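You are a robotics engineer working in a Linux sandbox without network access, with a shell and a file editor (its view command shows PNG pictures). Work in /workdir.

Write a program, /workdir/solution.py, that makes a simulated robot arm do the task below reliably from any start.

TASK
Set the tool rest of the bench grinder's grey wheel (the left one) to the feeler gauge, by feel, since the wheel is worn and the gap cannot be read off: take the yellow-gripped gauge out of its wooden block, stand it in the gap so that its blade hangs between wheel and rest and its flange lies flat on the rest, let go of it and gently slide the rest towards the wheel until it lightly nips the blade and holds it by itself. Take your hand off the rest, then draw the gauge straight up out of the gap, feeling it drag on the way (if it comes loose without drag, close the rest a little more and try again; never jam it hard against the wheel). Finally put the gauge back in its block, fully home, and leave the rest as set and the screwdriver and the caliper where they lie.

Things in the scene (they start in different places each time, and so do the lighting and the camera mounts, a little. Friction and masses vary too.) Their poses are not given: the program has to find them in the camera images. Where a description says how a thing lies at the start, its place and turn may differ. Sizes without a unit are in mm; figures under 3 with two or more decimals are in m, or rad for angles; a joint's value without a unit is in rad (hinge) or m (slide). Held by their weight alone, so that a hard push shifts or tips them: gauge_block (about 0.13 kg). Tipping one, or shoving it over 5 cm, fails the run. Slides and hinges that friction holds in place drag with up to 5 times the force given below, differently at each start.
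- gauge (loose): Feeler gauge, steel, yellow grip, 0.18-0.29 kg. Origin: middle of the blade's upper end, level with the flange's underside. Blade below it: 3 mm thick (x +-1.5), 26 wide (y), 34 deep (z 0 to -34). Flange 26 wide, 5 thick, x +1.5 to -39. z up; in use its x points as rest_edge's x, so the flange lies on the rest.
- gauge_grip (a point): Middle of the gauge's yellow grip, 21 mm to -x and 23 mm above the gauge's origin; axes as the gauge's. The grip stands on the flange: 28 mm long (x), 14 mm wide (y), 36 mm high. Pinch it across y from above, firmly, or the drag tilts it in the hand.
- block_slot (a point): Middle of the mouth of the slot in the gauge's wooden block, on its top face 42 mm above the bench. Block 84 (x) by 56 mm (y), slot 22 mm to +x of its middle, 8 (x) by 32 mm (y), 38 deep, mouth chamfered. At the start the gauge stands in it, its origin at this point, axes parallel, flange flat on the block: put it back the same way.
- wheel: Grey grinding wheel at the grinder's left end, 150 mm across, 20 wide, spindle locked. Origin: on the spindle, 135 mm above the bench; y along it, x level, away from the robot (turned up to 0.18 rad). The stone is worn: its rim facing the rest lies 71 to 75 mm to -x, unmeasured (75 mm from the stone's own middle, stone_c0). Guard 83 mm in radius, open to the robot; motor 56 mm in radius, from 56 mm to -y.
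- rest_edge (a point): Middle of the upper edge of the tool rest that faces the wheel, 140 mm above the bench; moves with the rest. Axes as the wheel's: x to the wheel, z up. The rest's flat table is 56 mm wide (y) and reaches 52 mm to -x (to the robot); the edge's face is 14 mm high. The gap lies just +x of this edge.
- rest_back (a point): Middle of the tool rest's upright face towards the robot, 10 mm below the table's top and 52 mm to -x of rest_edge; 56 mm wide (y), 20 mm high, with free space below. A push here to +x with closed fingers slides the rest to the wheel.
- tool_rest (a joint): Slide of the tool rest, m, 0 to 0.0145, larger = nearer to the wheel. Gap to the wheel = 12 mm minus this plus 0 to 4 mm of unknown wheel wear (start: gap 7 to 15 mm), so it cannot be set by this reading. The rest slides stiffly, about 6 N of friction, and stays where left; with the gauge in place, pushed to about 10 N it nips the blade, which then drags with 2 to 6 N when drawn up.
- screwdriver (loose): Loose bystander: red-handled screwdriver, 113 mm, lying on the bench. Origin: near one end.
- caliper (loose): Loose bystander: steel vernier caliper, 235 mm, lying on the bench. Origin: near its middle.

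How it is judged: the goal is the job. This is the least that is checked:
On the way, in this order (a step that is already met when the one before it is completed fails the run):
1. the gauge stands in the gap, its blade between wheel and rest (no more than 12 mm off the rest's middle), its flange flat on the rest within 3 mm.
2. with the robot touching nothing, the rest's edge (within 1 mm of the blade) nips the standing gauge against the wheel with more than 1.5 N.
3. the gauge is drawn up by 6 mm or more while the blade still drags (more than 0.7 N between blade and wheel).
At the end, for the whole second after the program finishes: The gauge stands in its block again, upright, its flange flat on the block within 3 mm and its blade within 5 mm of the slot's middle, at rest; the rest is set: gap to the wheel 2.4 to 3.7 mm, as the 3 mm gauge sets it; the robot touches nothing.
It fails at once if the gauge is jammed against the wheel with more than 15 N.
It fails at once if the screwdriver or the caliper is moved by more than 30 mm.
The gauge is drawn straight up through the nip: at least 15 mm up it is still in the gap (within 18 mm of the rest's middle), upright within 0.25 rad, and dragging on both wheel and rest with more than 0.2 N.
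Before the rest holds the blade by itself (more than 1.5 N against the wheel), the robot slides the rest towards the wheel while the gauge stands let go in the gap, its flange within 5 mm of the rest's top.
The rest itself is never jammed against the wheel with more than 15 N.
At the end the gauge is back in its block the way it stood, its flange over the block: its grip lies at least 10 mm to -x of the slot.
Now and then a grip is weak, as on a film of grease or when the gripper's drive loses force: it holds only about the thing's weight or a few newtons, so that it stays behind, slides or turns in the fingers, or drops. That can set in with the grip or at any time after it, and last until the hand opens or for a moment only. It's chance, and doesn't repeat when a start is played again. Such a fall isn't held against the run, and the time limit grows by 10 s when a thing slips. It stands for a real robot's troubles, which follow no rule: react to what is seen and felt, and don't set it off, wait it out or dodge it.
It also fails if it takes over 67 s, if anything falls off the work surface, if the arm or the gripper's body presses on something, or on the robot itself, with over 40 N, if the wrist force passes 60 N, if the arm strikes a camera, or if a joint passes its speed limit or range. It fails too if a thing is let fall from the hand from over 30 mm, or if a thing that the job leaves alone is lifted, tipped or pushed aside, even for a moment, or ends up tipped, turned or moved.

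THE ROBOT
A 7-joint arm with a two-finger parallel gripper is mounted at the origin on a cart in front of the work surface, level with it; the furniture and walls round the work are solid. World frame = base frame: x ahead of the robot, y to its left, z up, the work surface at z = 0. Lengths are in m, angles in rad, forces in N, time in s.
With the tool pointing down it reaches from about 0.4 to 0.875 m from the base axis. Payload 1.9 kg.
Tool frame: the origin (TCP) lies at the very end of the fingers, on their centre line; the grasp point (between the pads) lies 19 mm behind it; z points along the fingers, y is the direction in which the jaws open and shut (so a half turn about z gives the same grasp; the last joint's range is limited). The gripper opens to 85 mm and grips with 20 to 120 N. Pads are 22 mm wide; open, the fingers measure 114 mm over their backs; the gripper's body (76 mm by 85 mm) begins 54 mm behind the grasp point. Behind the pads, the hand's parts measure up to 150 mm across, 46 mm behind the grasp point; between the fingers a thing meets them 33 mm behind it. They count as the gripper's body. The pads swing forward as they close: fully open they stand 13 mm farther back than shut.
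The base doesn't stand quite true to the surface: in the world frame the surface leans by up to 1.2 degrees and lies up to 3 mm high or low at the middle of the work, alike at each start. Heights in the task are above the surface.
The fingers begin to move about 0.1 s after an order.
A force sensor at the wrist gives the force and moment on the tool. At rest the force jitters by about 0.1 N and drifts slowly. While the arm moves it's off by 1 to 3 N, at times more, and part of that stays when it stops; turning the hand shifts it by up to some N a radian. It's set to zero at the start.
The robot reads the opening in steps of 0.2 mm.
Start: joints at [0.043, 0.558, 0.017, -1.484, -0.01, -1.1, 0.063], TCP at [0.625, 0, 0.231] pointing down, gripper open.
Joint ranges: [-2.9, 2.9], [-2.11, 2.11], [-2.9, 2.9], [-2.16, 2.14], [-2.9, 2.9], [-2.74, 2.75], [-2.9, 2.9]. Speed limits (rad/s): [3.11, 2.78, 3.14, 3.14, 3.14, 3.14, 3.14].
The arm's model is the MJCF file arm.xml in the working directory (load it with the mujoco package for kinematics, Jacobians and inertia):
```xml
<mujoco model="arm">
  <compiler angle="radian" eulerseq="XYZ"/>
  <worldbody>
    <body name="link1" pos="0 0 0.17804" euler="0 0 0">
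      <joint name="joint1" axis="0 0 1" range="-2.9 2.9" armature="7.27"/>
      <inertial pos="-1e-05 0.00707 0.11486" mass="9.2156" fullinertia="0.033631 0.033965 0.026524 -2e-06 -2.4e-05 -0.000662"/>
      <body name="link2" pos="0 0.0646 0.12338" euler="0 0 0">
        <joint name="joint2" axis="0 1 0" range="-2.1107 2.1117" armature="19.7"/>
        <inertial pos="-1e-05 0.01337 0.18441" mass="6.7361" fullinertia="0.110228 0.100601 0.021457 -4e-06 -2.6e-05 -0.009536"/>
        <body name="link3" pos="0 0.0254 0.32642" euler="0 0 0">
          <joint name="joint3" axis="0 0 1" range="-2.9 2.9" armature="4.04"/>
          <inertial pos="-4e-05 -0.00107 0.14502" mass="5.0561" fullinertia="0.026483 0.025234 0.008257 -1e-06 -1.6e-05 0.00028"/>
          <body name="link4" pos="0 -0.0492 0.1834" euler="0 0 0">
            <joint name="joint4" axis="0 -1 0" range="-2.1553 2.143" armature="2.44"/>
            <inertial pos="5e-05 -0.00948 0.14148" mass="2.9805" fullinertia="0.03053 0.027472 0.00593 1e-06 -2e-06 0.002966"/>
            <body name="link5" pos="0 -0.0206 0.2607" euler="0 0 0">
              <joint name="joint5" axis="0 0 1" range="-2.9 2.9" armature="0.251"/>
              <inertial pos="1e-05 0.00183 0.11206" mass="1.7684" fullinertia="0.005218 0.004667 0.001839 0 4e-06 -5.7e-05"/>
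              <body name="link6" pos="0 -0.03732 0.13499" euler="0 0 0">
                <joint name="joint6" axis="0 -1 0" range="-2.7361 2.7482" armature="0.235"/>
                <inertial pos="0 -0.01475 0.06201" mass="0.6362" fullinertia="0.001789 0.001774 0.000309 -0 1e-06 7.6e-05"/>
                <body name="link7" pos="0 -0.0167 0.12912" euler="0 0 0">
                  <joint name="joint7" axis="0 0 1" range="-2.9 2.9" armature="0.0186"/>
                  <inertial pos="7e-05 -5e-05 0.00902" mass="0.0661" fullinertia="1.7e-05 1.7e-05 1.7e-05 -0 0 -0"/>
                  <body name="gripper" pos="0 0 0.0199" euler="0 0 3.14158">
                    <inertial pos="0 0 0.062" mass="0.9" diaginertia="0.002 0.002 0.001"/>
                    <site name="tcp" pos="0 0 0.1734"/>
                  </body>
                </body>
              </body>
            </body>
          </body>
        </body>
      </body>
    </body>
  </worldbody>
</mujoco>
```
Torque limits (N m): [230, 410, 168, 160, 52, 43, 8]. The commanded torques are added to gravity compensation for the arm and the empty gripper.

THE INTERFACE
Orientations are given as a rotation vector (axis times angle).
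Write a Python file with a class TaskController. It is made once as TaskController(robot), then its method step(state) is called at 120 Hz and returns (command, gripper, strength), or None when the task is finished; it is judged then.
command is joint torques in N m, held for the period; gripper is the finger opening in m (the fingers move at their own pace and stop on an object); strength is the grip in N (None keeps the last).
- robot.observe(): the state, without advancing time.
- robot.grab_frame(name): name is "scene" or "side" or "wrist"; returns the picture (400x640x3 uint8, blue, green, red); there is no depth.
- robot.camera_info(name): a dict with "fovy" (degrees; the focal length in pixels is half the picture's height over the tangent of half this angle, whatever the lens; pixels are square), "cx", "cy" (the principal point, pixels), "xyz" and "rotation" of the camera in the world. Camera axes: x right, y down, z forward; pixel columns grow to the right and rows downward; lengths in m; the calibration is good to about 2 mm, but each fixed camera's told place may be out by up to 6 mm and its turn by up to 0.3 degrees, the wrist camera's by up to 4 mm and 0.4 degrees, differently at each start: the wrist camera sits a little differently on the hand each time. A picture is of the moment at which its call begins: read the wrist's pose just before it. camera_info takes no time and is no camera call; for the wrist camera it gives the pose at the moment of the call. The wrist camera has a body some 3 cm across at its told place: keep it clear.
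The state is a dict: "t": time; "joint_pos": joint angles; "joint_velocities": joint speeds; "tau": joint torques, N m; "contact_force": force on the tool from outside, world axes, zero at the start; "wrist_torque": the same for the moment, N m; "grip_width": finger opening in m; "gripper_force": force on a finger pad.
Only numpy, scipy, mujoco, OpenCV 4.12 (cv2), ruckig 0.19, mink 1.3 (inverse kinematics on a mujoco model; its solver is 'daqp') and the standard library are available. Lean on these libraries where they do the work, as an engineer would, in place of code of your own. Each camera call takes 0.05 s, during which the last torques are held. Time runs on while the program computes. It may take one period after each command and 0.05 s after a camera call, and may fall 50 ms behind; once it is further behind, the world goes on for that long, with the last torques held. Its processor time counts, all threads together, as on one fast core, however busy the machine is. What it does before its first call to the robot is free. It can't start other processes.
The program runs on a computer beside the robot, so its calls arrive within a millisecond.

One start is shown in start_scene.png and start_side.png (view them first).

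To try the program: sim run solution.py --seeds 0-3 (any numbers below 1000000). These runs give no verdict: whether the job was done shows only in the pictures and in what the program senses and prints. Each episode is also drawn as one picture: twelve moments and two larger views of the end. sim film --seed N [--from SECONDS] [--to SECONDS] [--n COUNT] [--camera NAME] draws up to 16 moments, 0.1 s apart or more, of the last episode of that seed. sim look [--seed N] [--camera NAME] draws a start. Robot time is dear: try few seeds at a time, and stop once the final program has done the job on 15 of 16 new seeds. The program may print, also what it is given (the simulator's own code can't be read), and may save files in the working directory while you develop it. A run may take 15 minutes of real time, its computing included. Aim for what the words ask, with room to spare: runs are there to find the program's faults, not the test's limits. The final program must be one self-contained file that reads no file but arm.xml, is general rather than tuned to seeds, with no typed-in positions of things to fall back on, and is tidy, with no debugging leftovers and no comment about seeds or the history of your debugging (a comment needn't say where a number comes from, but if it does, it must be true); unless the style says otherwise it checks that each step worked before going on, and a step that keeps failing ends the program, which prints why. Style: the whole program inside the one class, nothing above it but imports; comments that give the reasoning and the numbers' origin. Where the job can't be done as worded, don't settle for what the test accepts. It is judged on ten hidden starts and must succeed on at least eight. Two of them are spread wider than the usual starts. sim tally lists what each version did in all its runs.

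View /workdir/start_scene.png

View /workdir/start_side.png

```bash
cd /workdir; ls -la; sim --help; sim run --help; sim look --help; sim film --help; nproc; python -V
```

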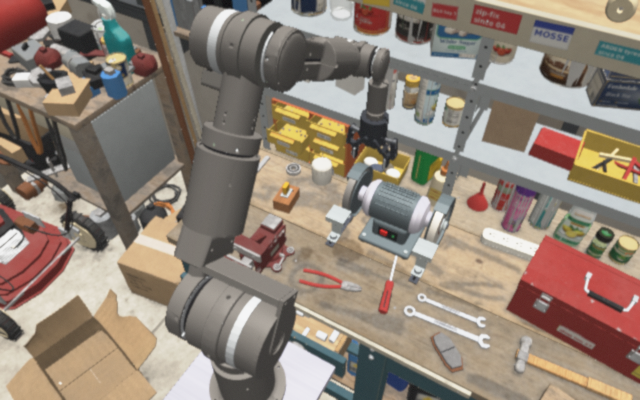

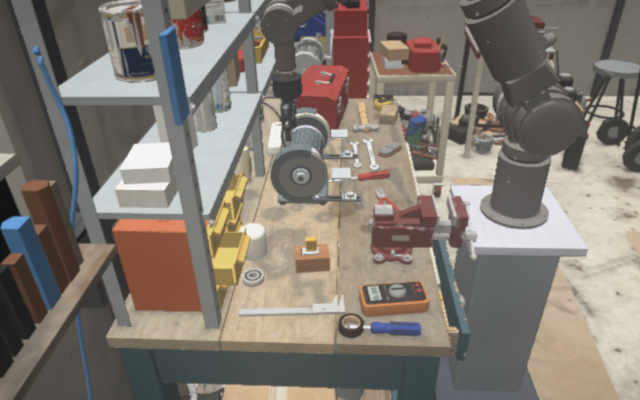

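```text
total 728
drwxr-xr-x  3 agent agent   4096 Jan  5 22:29 .
drwxr-xr-x 23 root  root    4096 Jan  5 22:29 ..
-rw-r--r--  1 agent agent   2421 Jan  1  1970 arm.xml
drwxr-xr-x  2 agent agent   4096 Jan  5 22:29 pics
-rw-r--r--  1 agent agent 406006 Jan  1  1970 start_scene.png
-rw-r--r--  1 agent agent 316038 Jan  1  1970 start_side.png
usage: sim [-h] {run,look,film,tally} ...

positional arguments:
  {run,look,film,tally}

options:
  -h, --help            show this help message and exit
usage: sim run [-h] [--seeds SEEDS] [--film] program

positional arguments:
  program

options:
  -h, --help     show this help message and exit
  --seeds SEEDS
  --film
usage: sim look [-h] [--seed SEED] [--camera CAMERA]

options:
  -h, --help       show this help message and exit
  --seed SEED
  --camera CAMERA
usage: sim film [-h] [--seed SEED] [--from START] [--to STOP] [--n N]
                [--camera CAMERA]

options:
  -h, --help       show this help message and exit
  --seed SEED
  --from START
  --to STOP
  --n N
  --camera CAMERA
4
Python 3.13.15
```

```bash
cd /workdir; for s in 0 1 2 3; do for c in wrist side scene; do sim look --seed $s --camera $c; done; done; ls pics; sim tally
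```

```text
picture: /workdir/pics/look_1.png
picture: /workdir/pics/look_2.png
picture: /workdir/pics/look_3.png
picture: /workdir/pics/look_4.png
picture: /workdir/pics/look_5.png
picture: /workdir/pics/look_6.png
picture: /workdir/pics/look_7.png
picture: /workdir/pics/look_8.png
picture: /workdir/pics/look_9.png
picture: /workdir/pics/look_10.png
picture: /workdir/pics/look_11.png
picture: /workdir/pics/look_12.png
look_1.png
look_10.png
look_11.png
look_12.png
look_2.png
look_3.png
look_4.png
look_5.png
look_6.png
look_7.png
look_8.png
look_9.png
no runs yet
```

```bash
cd /workdir; python -c "
import cv2,numpy as np
im=[cv2.imread(f'pics/look_{i}.png') for i in range(1,13)]
print(im[0].shape)
cv2.imwrite('m.png',np.vstack([np.hstack(im[3*i:3*i+3]) for i in range(4)]))"
```

View /workdir/m.png

```text
(400, 640, 3)
```

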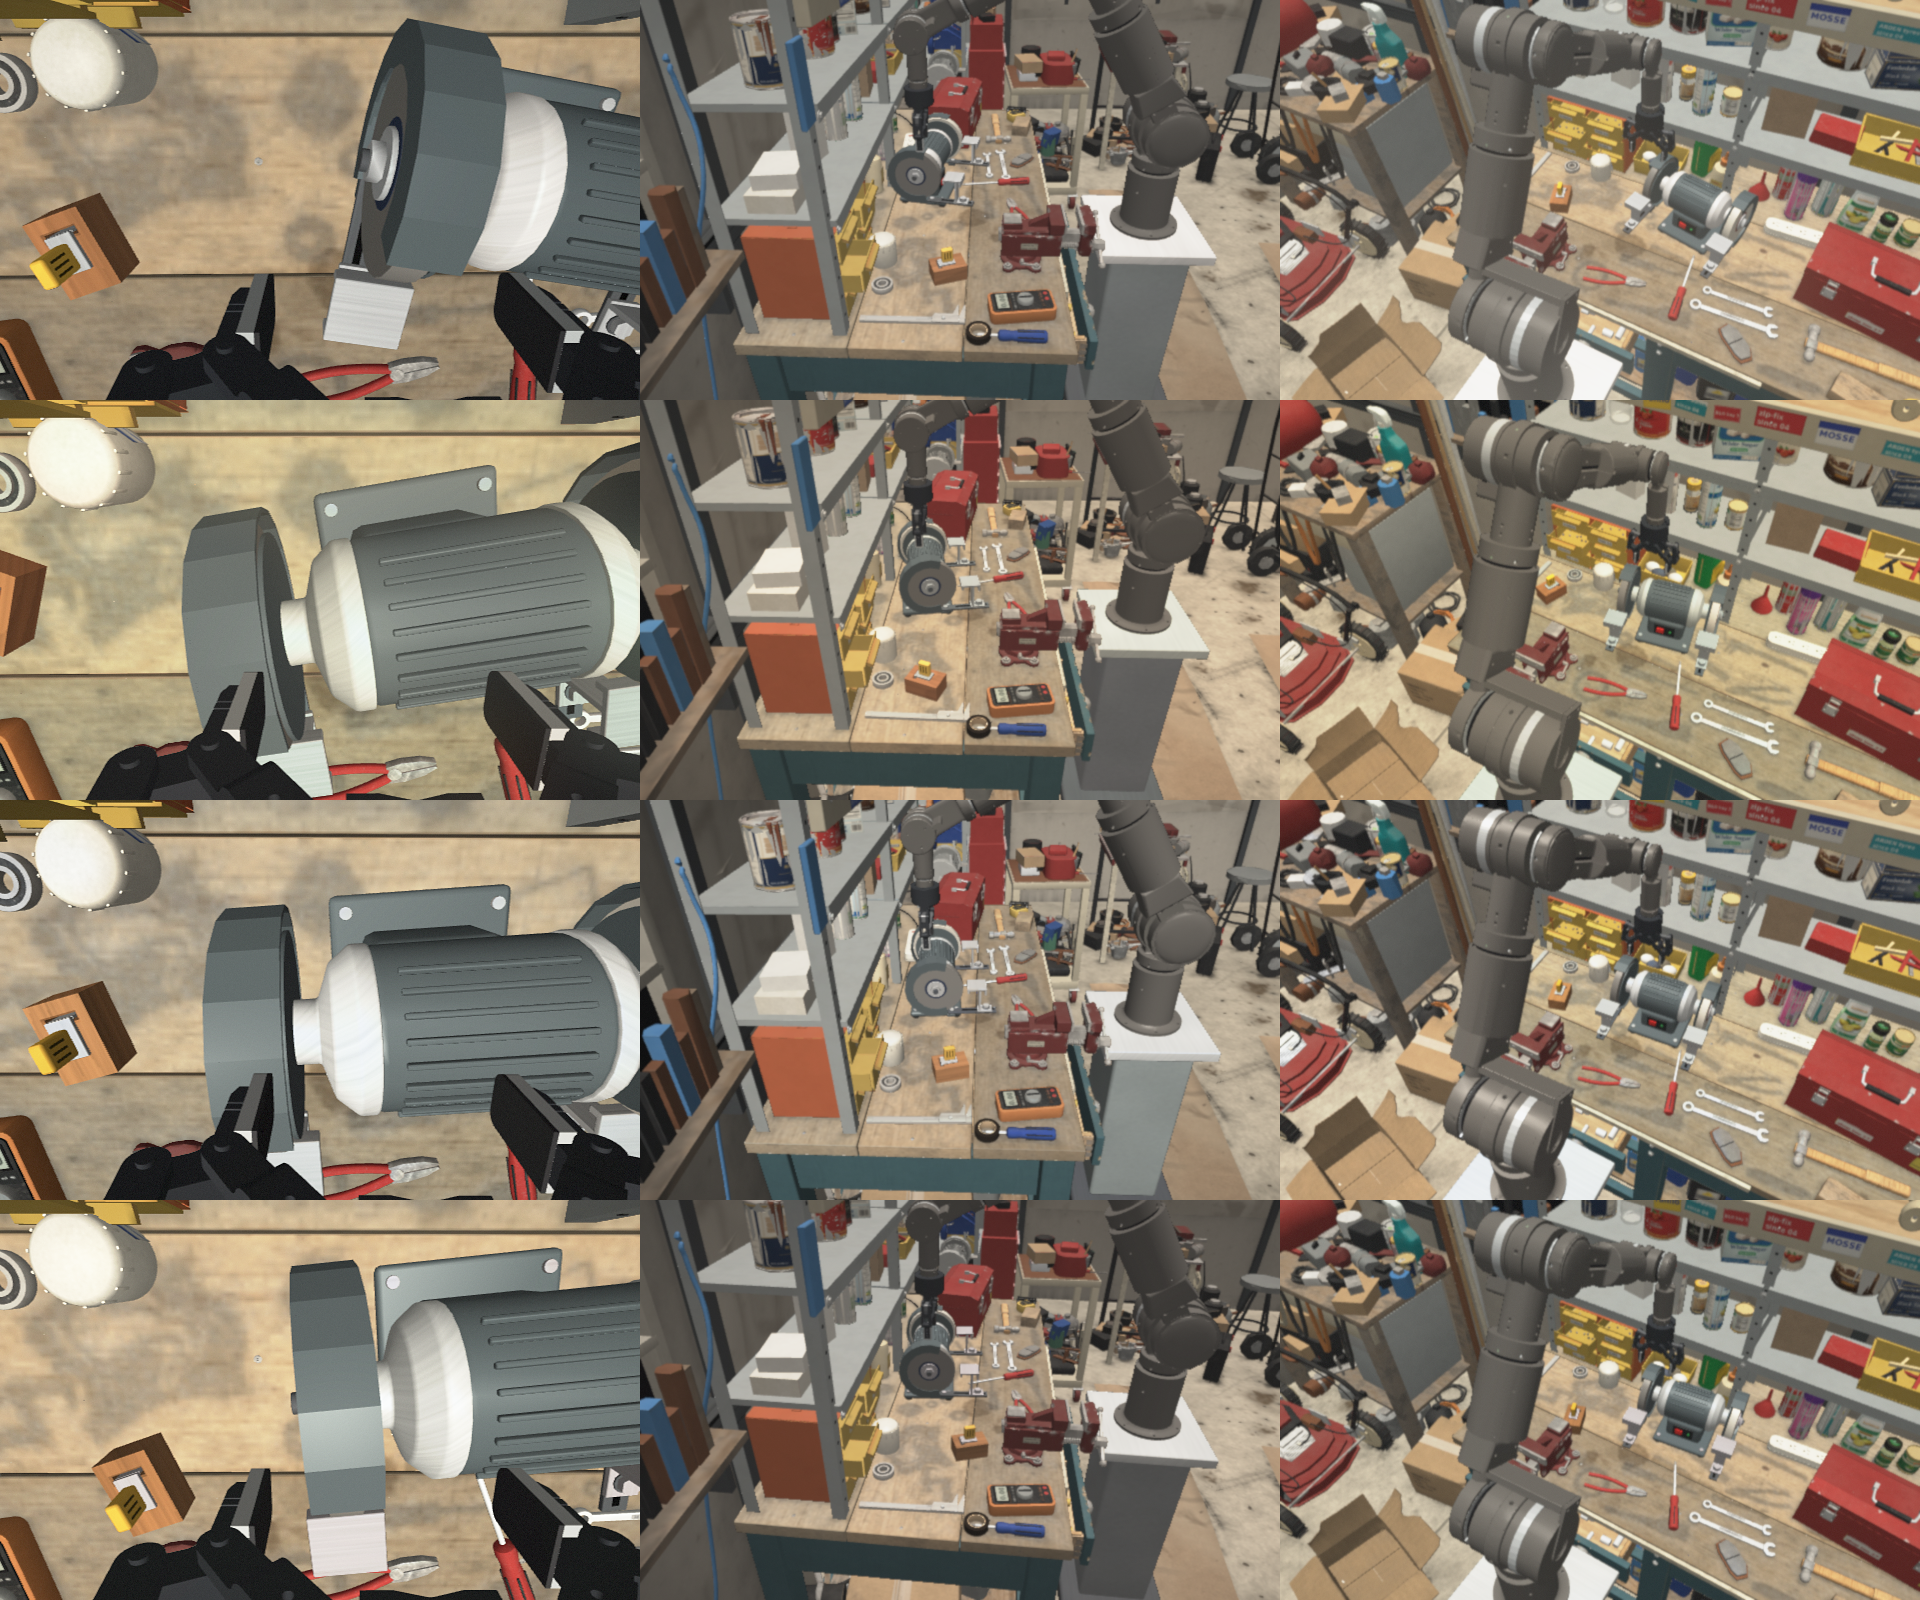

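```bash
cd /workdir; cat > p0.py <<'E'
import numpy as np, mujoco, cv2
from scipy.spatial.transform import Rotation as Rot
np.set_printoptions(precision=4,suppress=True)
class TaskController:
    def __init__(s,robot):
        s.r=robot
        m=mujoco.MjModel.from_xml_path('arm.xml');d=mujoco.MjData(m)
        st=robot.observe();print(st)
        d.qpos[:]=st['joint_pos'];mujoco.mj_forward(m,d)
        p=d.site_xpos[0];R=d.site_xmat[0].reshape(3,3);print(p,R)
        for n in ['wrist','side','scene']:
            c=robot.camera_info(n);print(n,c)
            if n=='wrist':
                Rc=Rot.from_rotvec(c['rotation']).as_matrix()
                print(R.T@(np.array(c['xyz'])-p),R.T@Rc)
        s.n=0
    def step(s,st):
        s.n+=1
        if s.n<6: print(st)
        if s.n>6: return None
        return np.zeros(7),0.085,None
E
sim run p0.py --seeds 0-1
```

```text
seed 0: ran (1.35 s)
  peaks (forces smoothed over 0.04 s; joint_speed as a share of its limit): {'wrist_N': 0.05, 'joint_speed': 0.0}
  printed:
    {'t': 0.0, 'joint_pos': array([ 0.0432,  0.5589,  0.0174, -1.4848, -0.0102, -1.0996,  0.0626]), 'joint_velocities': array([-0.0028, -0.0012, -0.0023, -0.0001,  0.0013,  0.0043,  0.0004]), 'tau': array([ -0.4001, -50.9232,  -2.5851,  14.8982,  -0.7371,  -0.0169,
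             0.0665]), 'contact_force': array([0., 0., 0.]), 'wrist_torque': array([-0.0026, -0.0017, -0.0039]), 'gripper_force': 0.0, 'grip_width': 0.08547}
    [0.6247 0.0001 0.2304] [[ 1.      0.     -0.0016]
     [ 0.     -1.      0.    ]
     [-0.0016 -0.     -1.    ]]
    wrist {'fovy': 55.621460368213626, 'cx': 319.04629429299206, 'cy': 197.3924768081463, 'xyz': array([0.7023, 0.0239, 0.3725]), 'rotation': array([ 2.0552, -2.0547, -0.3211])}
    [ 0.0774 -0.0238 -0.1422] [[ 0.0001 -0.953  -0.3028]
     [ 1.      0.0003 -0.0006]
     [ 0.0007 -0.3028  0.953 ]]
    side {'fovy': 44.13833179084396, 'cx': 316.93133741530056, 'cy': 199.20214890623026, 'xyz': array([0.4515, 1.2151, 0.7962]), 'rotation': array([-0.0593,  2.6984, -1.5204])}
    scene {'fovy': 43.944173142966086, 'cx': 326.4632541882603, 'cy': 204.30209719301712, 'xyz': array([-0.3504, -0.4084,  1.1691]), 'rotation': array([-2.0829,  1.2791, -0.4708])}
    {'t': 0.0, 'joint_pos': array([ 0.0432,  0.5589,  0.0174, -1.4848, -0.0102, -1.0996,  0.0626]), 'joint_velocities': array([-0.0028, -0.0012, -0.0023, -0.0001,  0.0013,  0.0043,  0.0004]), 'tau': array([ -0.4001, -50.9232,  -2.5851,  14.8982,  -0.7371,  -0.0169,
             0.0665]), 'contact_force': array([0., 0., 0.]), 'wrist_torque': array([-0.0026, -0.0017, -0.0039]), 'gripper_force': 0.0, 'grip_width': 0.08547}
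    {'t': 0.0083, 'joint_pos': array([ 0.0432,  0.5589,  0.0174, -1.4848, -0.0102, -1.0996,  0.0626]), 'joint_velocities': array([-0.0007, -0.0004, -0.0007,  0.0022, -0.0045,  0.0009, -0.0002]), 'tau': array([ -0.3202, -51.1401,  -2.5997,  14.8894,  -0.6636,  -0.0409,
             0.1398]), 'contact_force': array([-0.238 , -0.0184,  0.0357]), 'wrist_torque': array([-0.0029, -0.0082,  0.0053]), 'gripper_force': 0.0, 'grip_width': 0.08547}
    {'t': 0.0167, 'joint_pos': array([ 0.0432,  0.5589,  0.0174, -1.4848, -0.0102, -1.0996,  0.0626]), 'joint_velocities': array([ 0.0013, -0.0001,  0.0002, -0.0007,  0.0024, -0.0013, -0.0005]), 'tau': array([ -0.2901, -51.0857,  -2.5779,  14.9713,  -0.6929,  -0.1487,
            -0.0179]), 'contact_force': array([0.1392, 0.072 , 0.018 ]), 'wrist_torque': array([ 0.0025,  0.0122, -0.0005]), 'gripper_force': 0.0, 'grip_width': 0.08547}
    {'t': 0.025, 'joint_pos': array([ 0.0432,  0.5589,  0.0174, -1.4848, -0.0102, -1.0996,  0.0626]), 'joint_velocities': array([ 0.0028,  0.0014, -0.0018, -0.0009,  0.003 , -0.0003,  0.0005]), 'tau': array([ -0.3522, -51.0194,  -2.5549,  14.9265,  -0.7529,  -0.0698,
            -0.    ]), 'contact_force': array([ 0.0636, -0.0038,  0.052 ]), 'wrist_torque': array([ 0.0015, -0.0034,  0.0062]), 'gripper_force': 0.0, 'grip_width': 0.08547}
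    {'t': 0.0333, 'joint_pos': array([ 0.0432,  0.5589,  0.0174, -1.4848, -0.0102, -1.0996,  0.0626]), 'joint_velocities': array([ 0.0015,  0.0004, -0.0008, -0.0009,  0.0003,  0.0013,  0.0017]), 'tau': array([ -0.3851, -51.1958,  -2.5705,  14.9595,  -0.7727,   0.0634,
            -0.0666]), 'contact_force': array([ 0.2496,  0.1568, -0.0433]), 'wrist_torque': array([-0.0045, -0.0108, -0.0013]), 'gripper_force': 0.0, 'grip_width': 0.08547}
seed 1: ran (1.35 s)
  peaks (forces smoothed over 0.04 s; joint_speed as a share of its limit): {'wrist_N': 0.05, 'joint_speed': 0.0}
  printed:
    {'t': 0.0, 'joint_pos': array([ 0.0432,  0.5589,  0.0174, -1.4848, -0.0102, -1.0996,  0.0626]), 'joint_velocities': array([-0.0024, -0.0001,  0.003 ,  0.0023,  0.0017,  0.0022,  0.0012]), 'tau': array([ -0.3904, -50.851 ,  -2.5504,  14.9842,  -0.6727,   0.0108,
             0.0654]), 'contact_force': array([0., 0., 0.]), 'wrist_torque': array([ 0.0038, -0.0088,  0.0026]), 'gripper_force': 0.0, 'grip_width': 0.08547}
    [0.6247 0.0001 0.2304] [[ 1.      0.     -0.0016]
     [ 0.     -1.      0.    ]
     [-0.0016 -0.     -1.    ]]
    wrist {'fovy': 55.621460368213626, 'cx': 319.04629429299206, 'cy': 197.3924768081463, 'xyz': array([0.7023, 0.0239, 0.3725]), 'rotation': array([ 2.0552, -2.0547, -0.3211])}
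    [ 0.0774 -0.0238 -0.1422] [[ 0.0001 -0.953  -0.3028]
     [ 1.      0.0003 -0.0006]
     [ 0.0007 -0.3028  0.953 ]]
    side {'fovy': 44.13833179084396, 'cx': 316.93133741530056, 'cy': 199.20214890623026, 'xyz': array([0.469 , 1.2199, 0.8196]), 'rotation': array([-0.0418,  2.7219, -1.504 ])}
    scene {'fovy': 43.944173142966086, 'cx': 326.4632541882603, 'cy': 204.30209719301712, 'xyz': array([-0.3342, -0.3901,  1.172 ]), 'rotation': array([-2.0945,  1.2474, -0.4903])}
    {'t': 0.0, 'joint_pos': array([ 0.0432,  0.5589,  0.0174, -1.4848, -0.0102, -1.0996,  0.0626]), 'joint_velocities': array([-0.0024, -0.0001,  0.003 ,  0.0023,  0.0017,  0.0022,  0.0012]), 'tau': array([ -0.3904, -50.851 ,  -2.5504,  14.9842,  -0.6727,   0.0108,
             0.0654]), 'contact_force': array([0., 0., 0.]), 'wrist_torque': array([ 0.0038, -0.0088,  0.0026]), 'gripper_force': 0.0, 'grip_width': 0.08547}
    {'t': 0.0083, 'joint_pos': array([ 0.0432,  0.5589,  0.0174, -1.4848, -0.0102, -1.0996,  0.0626]), 'joint_velocities': array([-0.0012,  0.0012, -0.001 , -0.    , -0.0009, -0.0005,  0.0006]), 'tau': array([ -0.3114, -51.0388,  -2.5261,  14.8686,  -0.7588,  -0.0052,
             0.0462]), 'contact_force': array([ 0.115 ,  0.0116, -0.1569]), 'wrist_torque': array([ 0.0013, -0.0067, -0.0012]), 'gripper_force': 0.0, 'grip_width': 0.08547}
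    {'t': 0.0167, 'joint_pos': array([ 0.0432,  0.5589,  0.0174, -1.4848, -0.0102, -1.0996,  0.0626]), 'joint_velocities': array([ 0.0018, -0.0009, -0.0003, -0.002 , -0.002 , -0.0007, -0.002 ]), 'tau': array([ -0.2819, -51.1022,  -2.5087,  15.0116,  -0.7714,  -0.0323,
             0.0694]), 'contact_force': array([ 0.0562, -0.3019, -0.0818]), 'wrist_torque': array([ 0.0068, -0.0036, -0.0008]), 'gripper_force': 0.0, 'grip_width': 0.08547}
    {'t': 0.025, 'joint_pos': array([ 0.0432,  0.5589,  0.0174, -1.4848, -0.0102, -1.0996,  0.0626]), 'joint_velocities': array([ 0.0002, -0.0012,  0.0006, -0.0016, -0.0018,  0.0012,  0.0019]), 'tau': array([ -0.3344, -51.173 ,  -2.6667,  15.0144,  -0.6549,   0.0569,
             0.0636]), 'contact_force': array([ 0.1172,  0.0218, -0.1921]), 'wrist_torque': array([-0.0047,  0.0038,  0.0056]), 'gripper_force': 0.0, 'grip_width': 0.08547}
    {'t': 0.0333, 'joint_pos': array([ 0.0432,  0.5589,  0.0174, -1.4848, -0.0102, -1.0996,  0.0626]), 'joint_velocities': array([-0.0021, -0.0001,  0.0012, -0.0003,  0.0006, -0.0018,  0.0012]), 'tau': array([ -0.3172, -51.0852,  -2.5736,  14.9021,  -0.711 ,   0.0232,
             0.0354]), 'contact_force': array([-0.0435,  0.0271,  0.1593]), 'wrist_torque': array([-0.0041, -0.0068,  0.0044]), 'gripper_force': 0.0, 'grip_width': 0.08547}
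seed 0 drawn, picture: /workdir/pics/film_2_0.png
seed 1 drawn, picture: /workdir/pics/film_2_1.png
2 run
```

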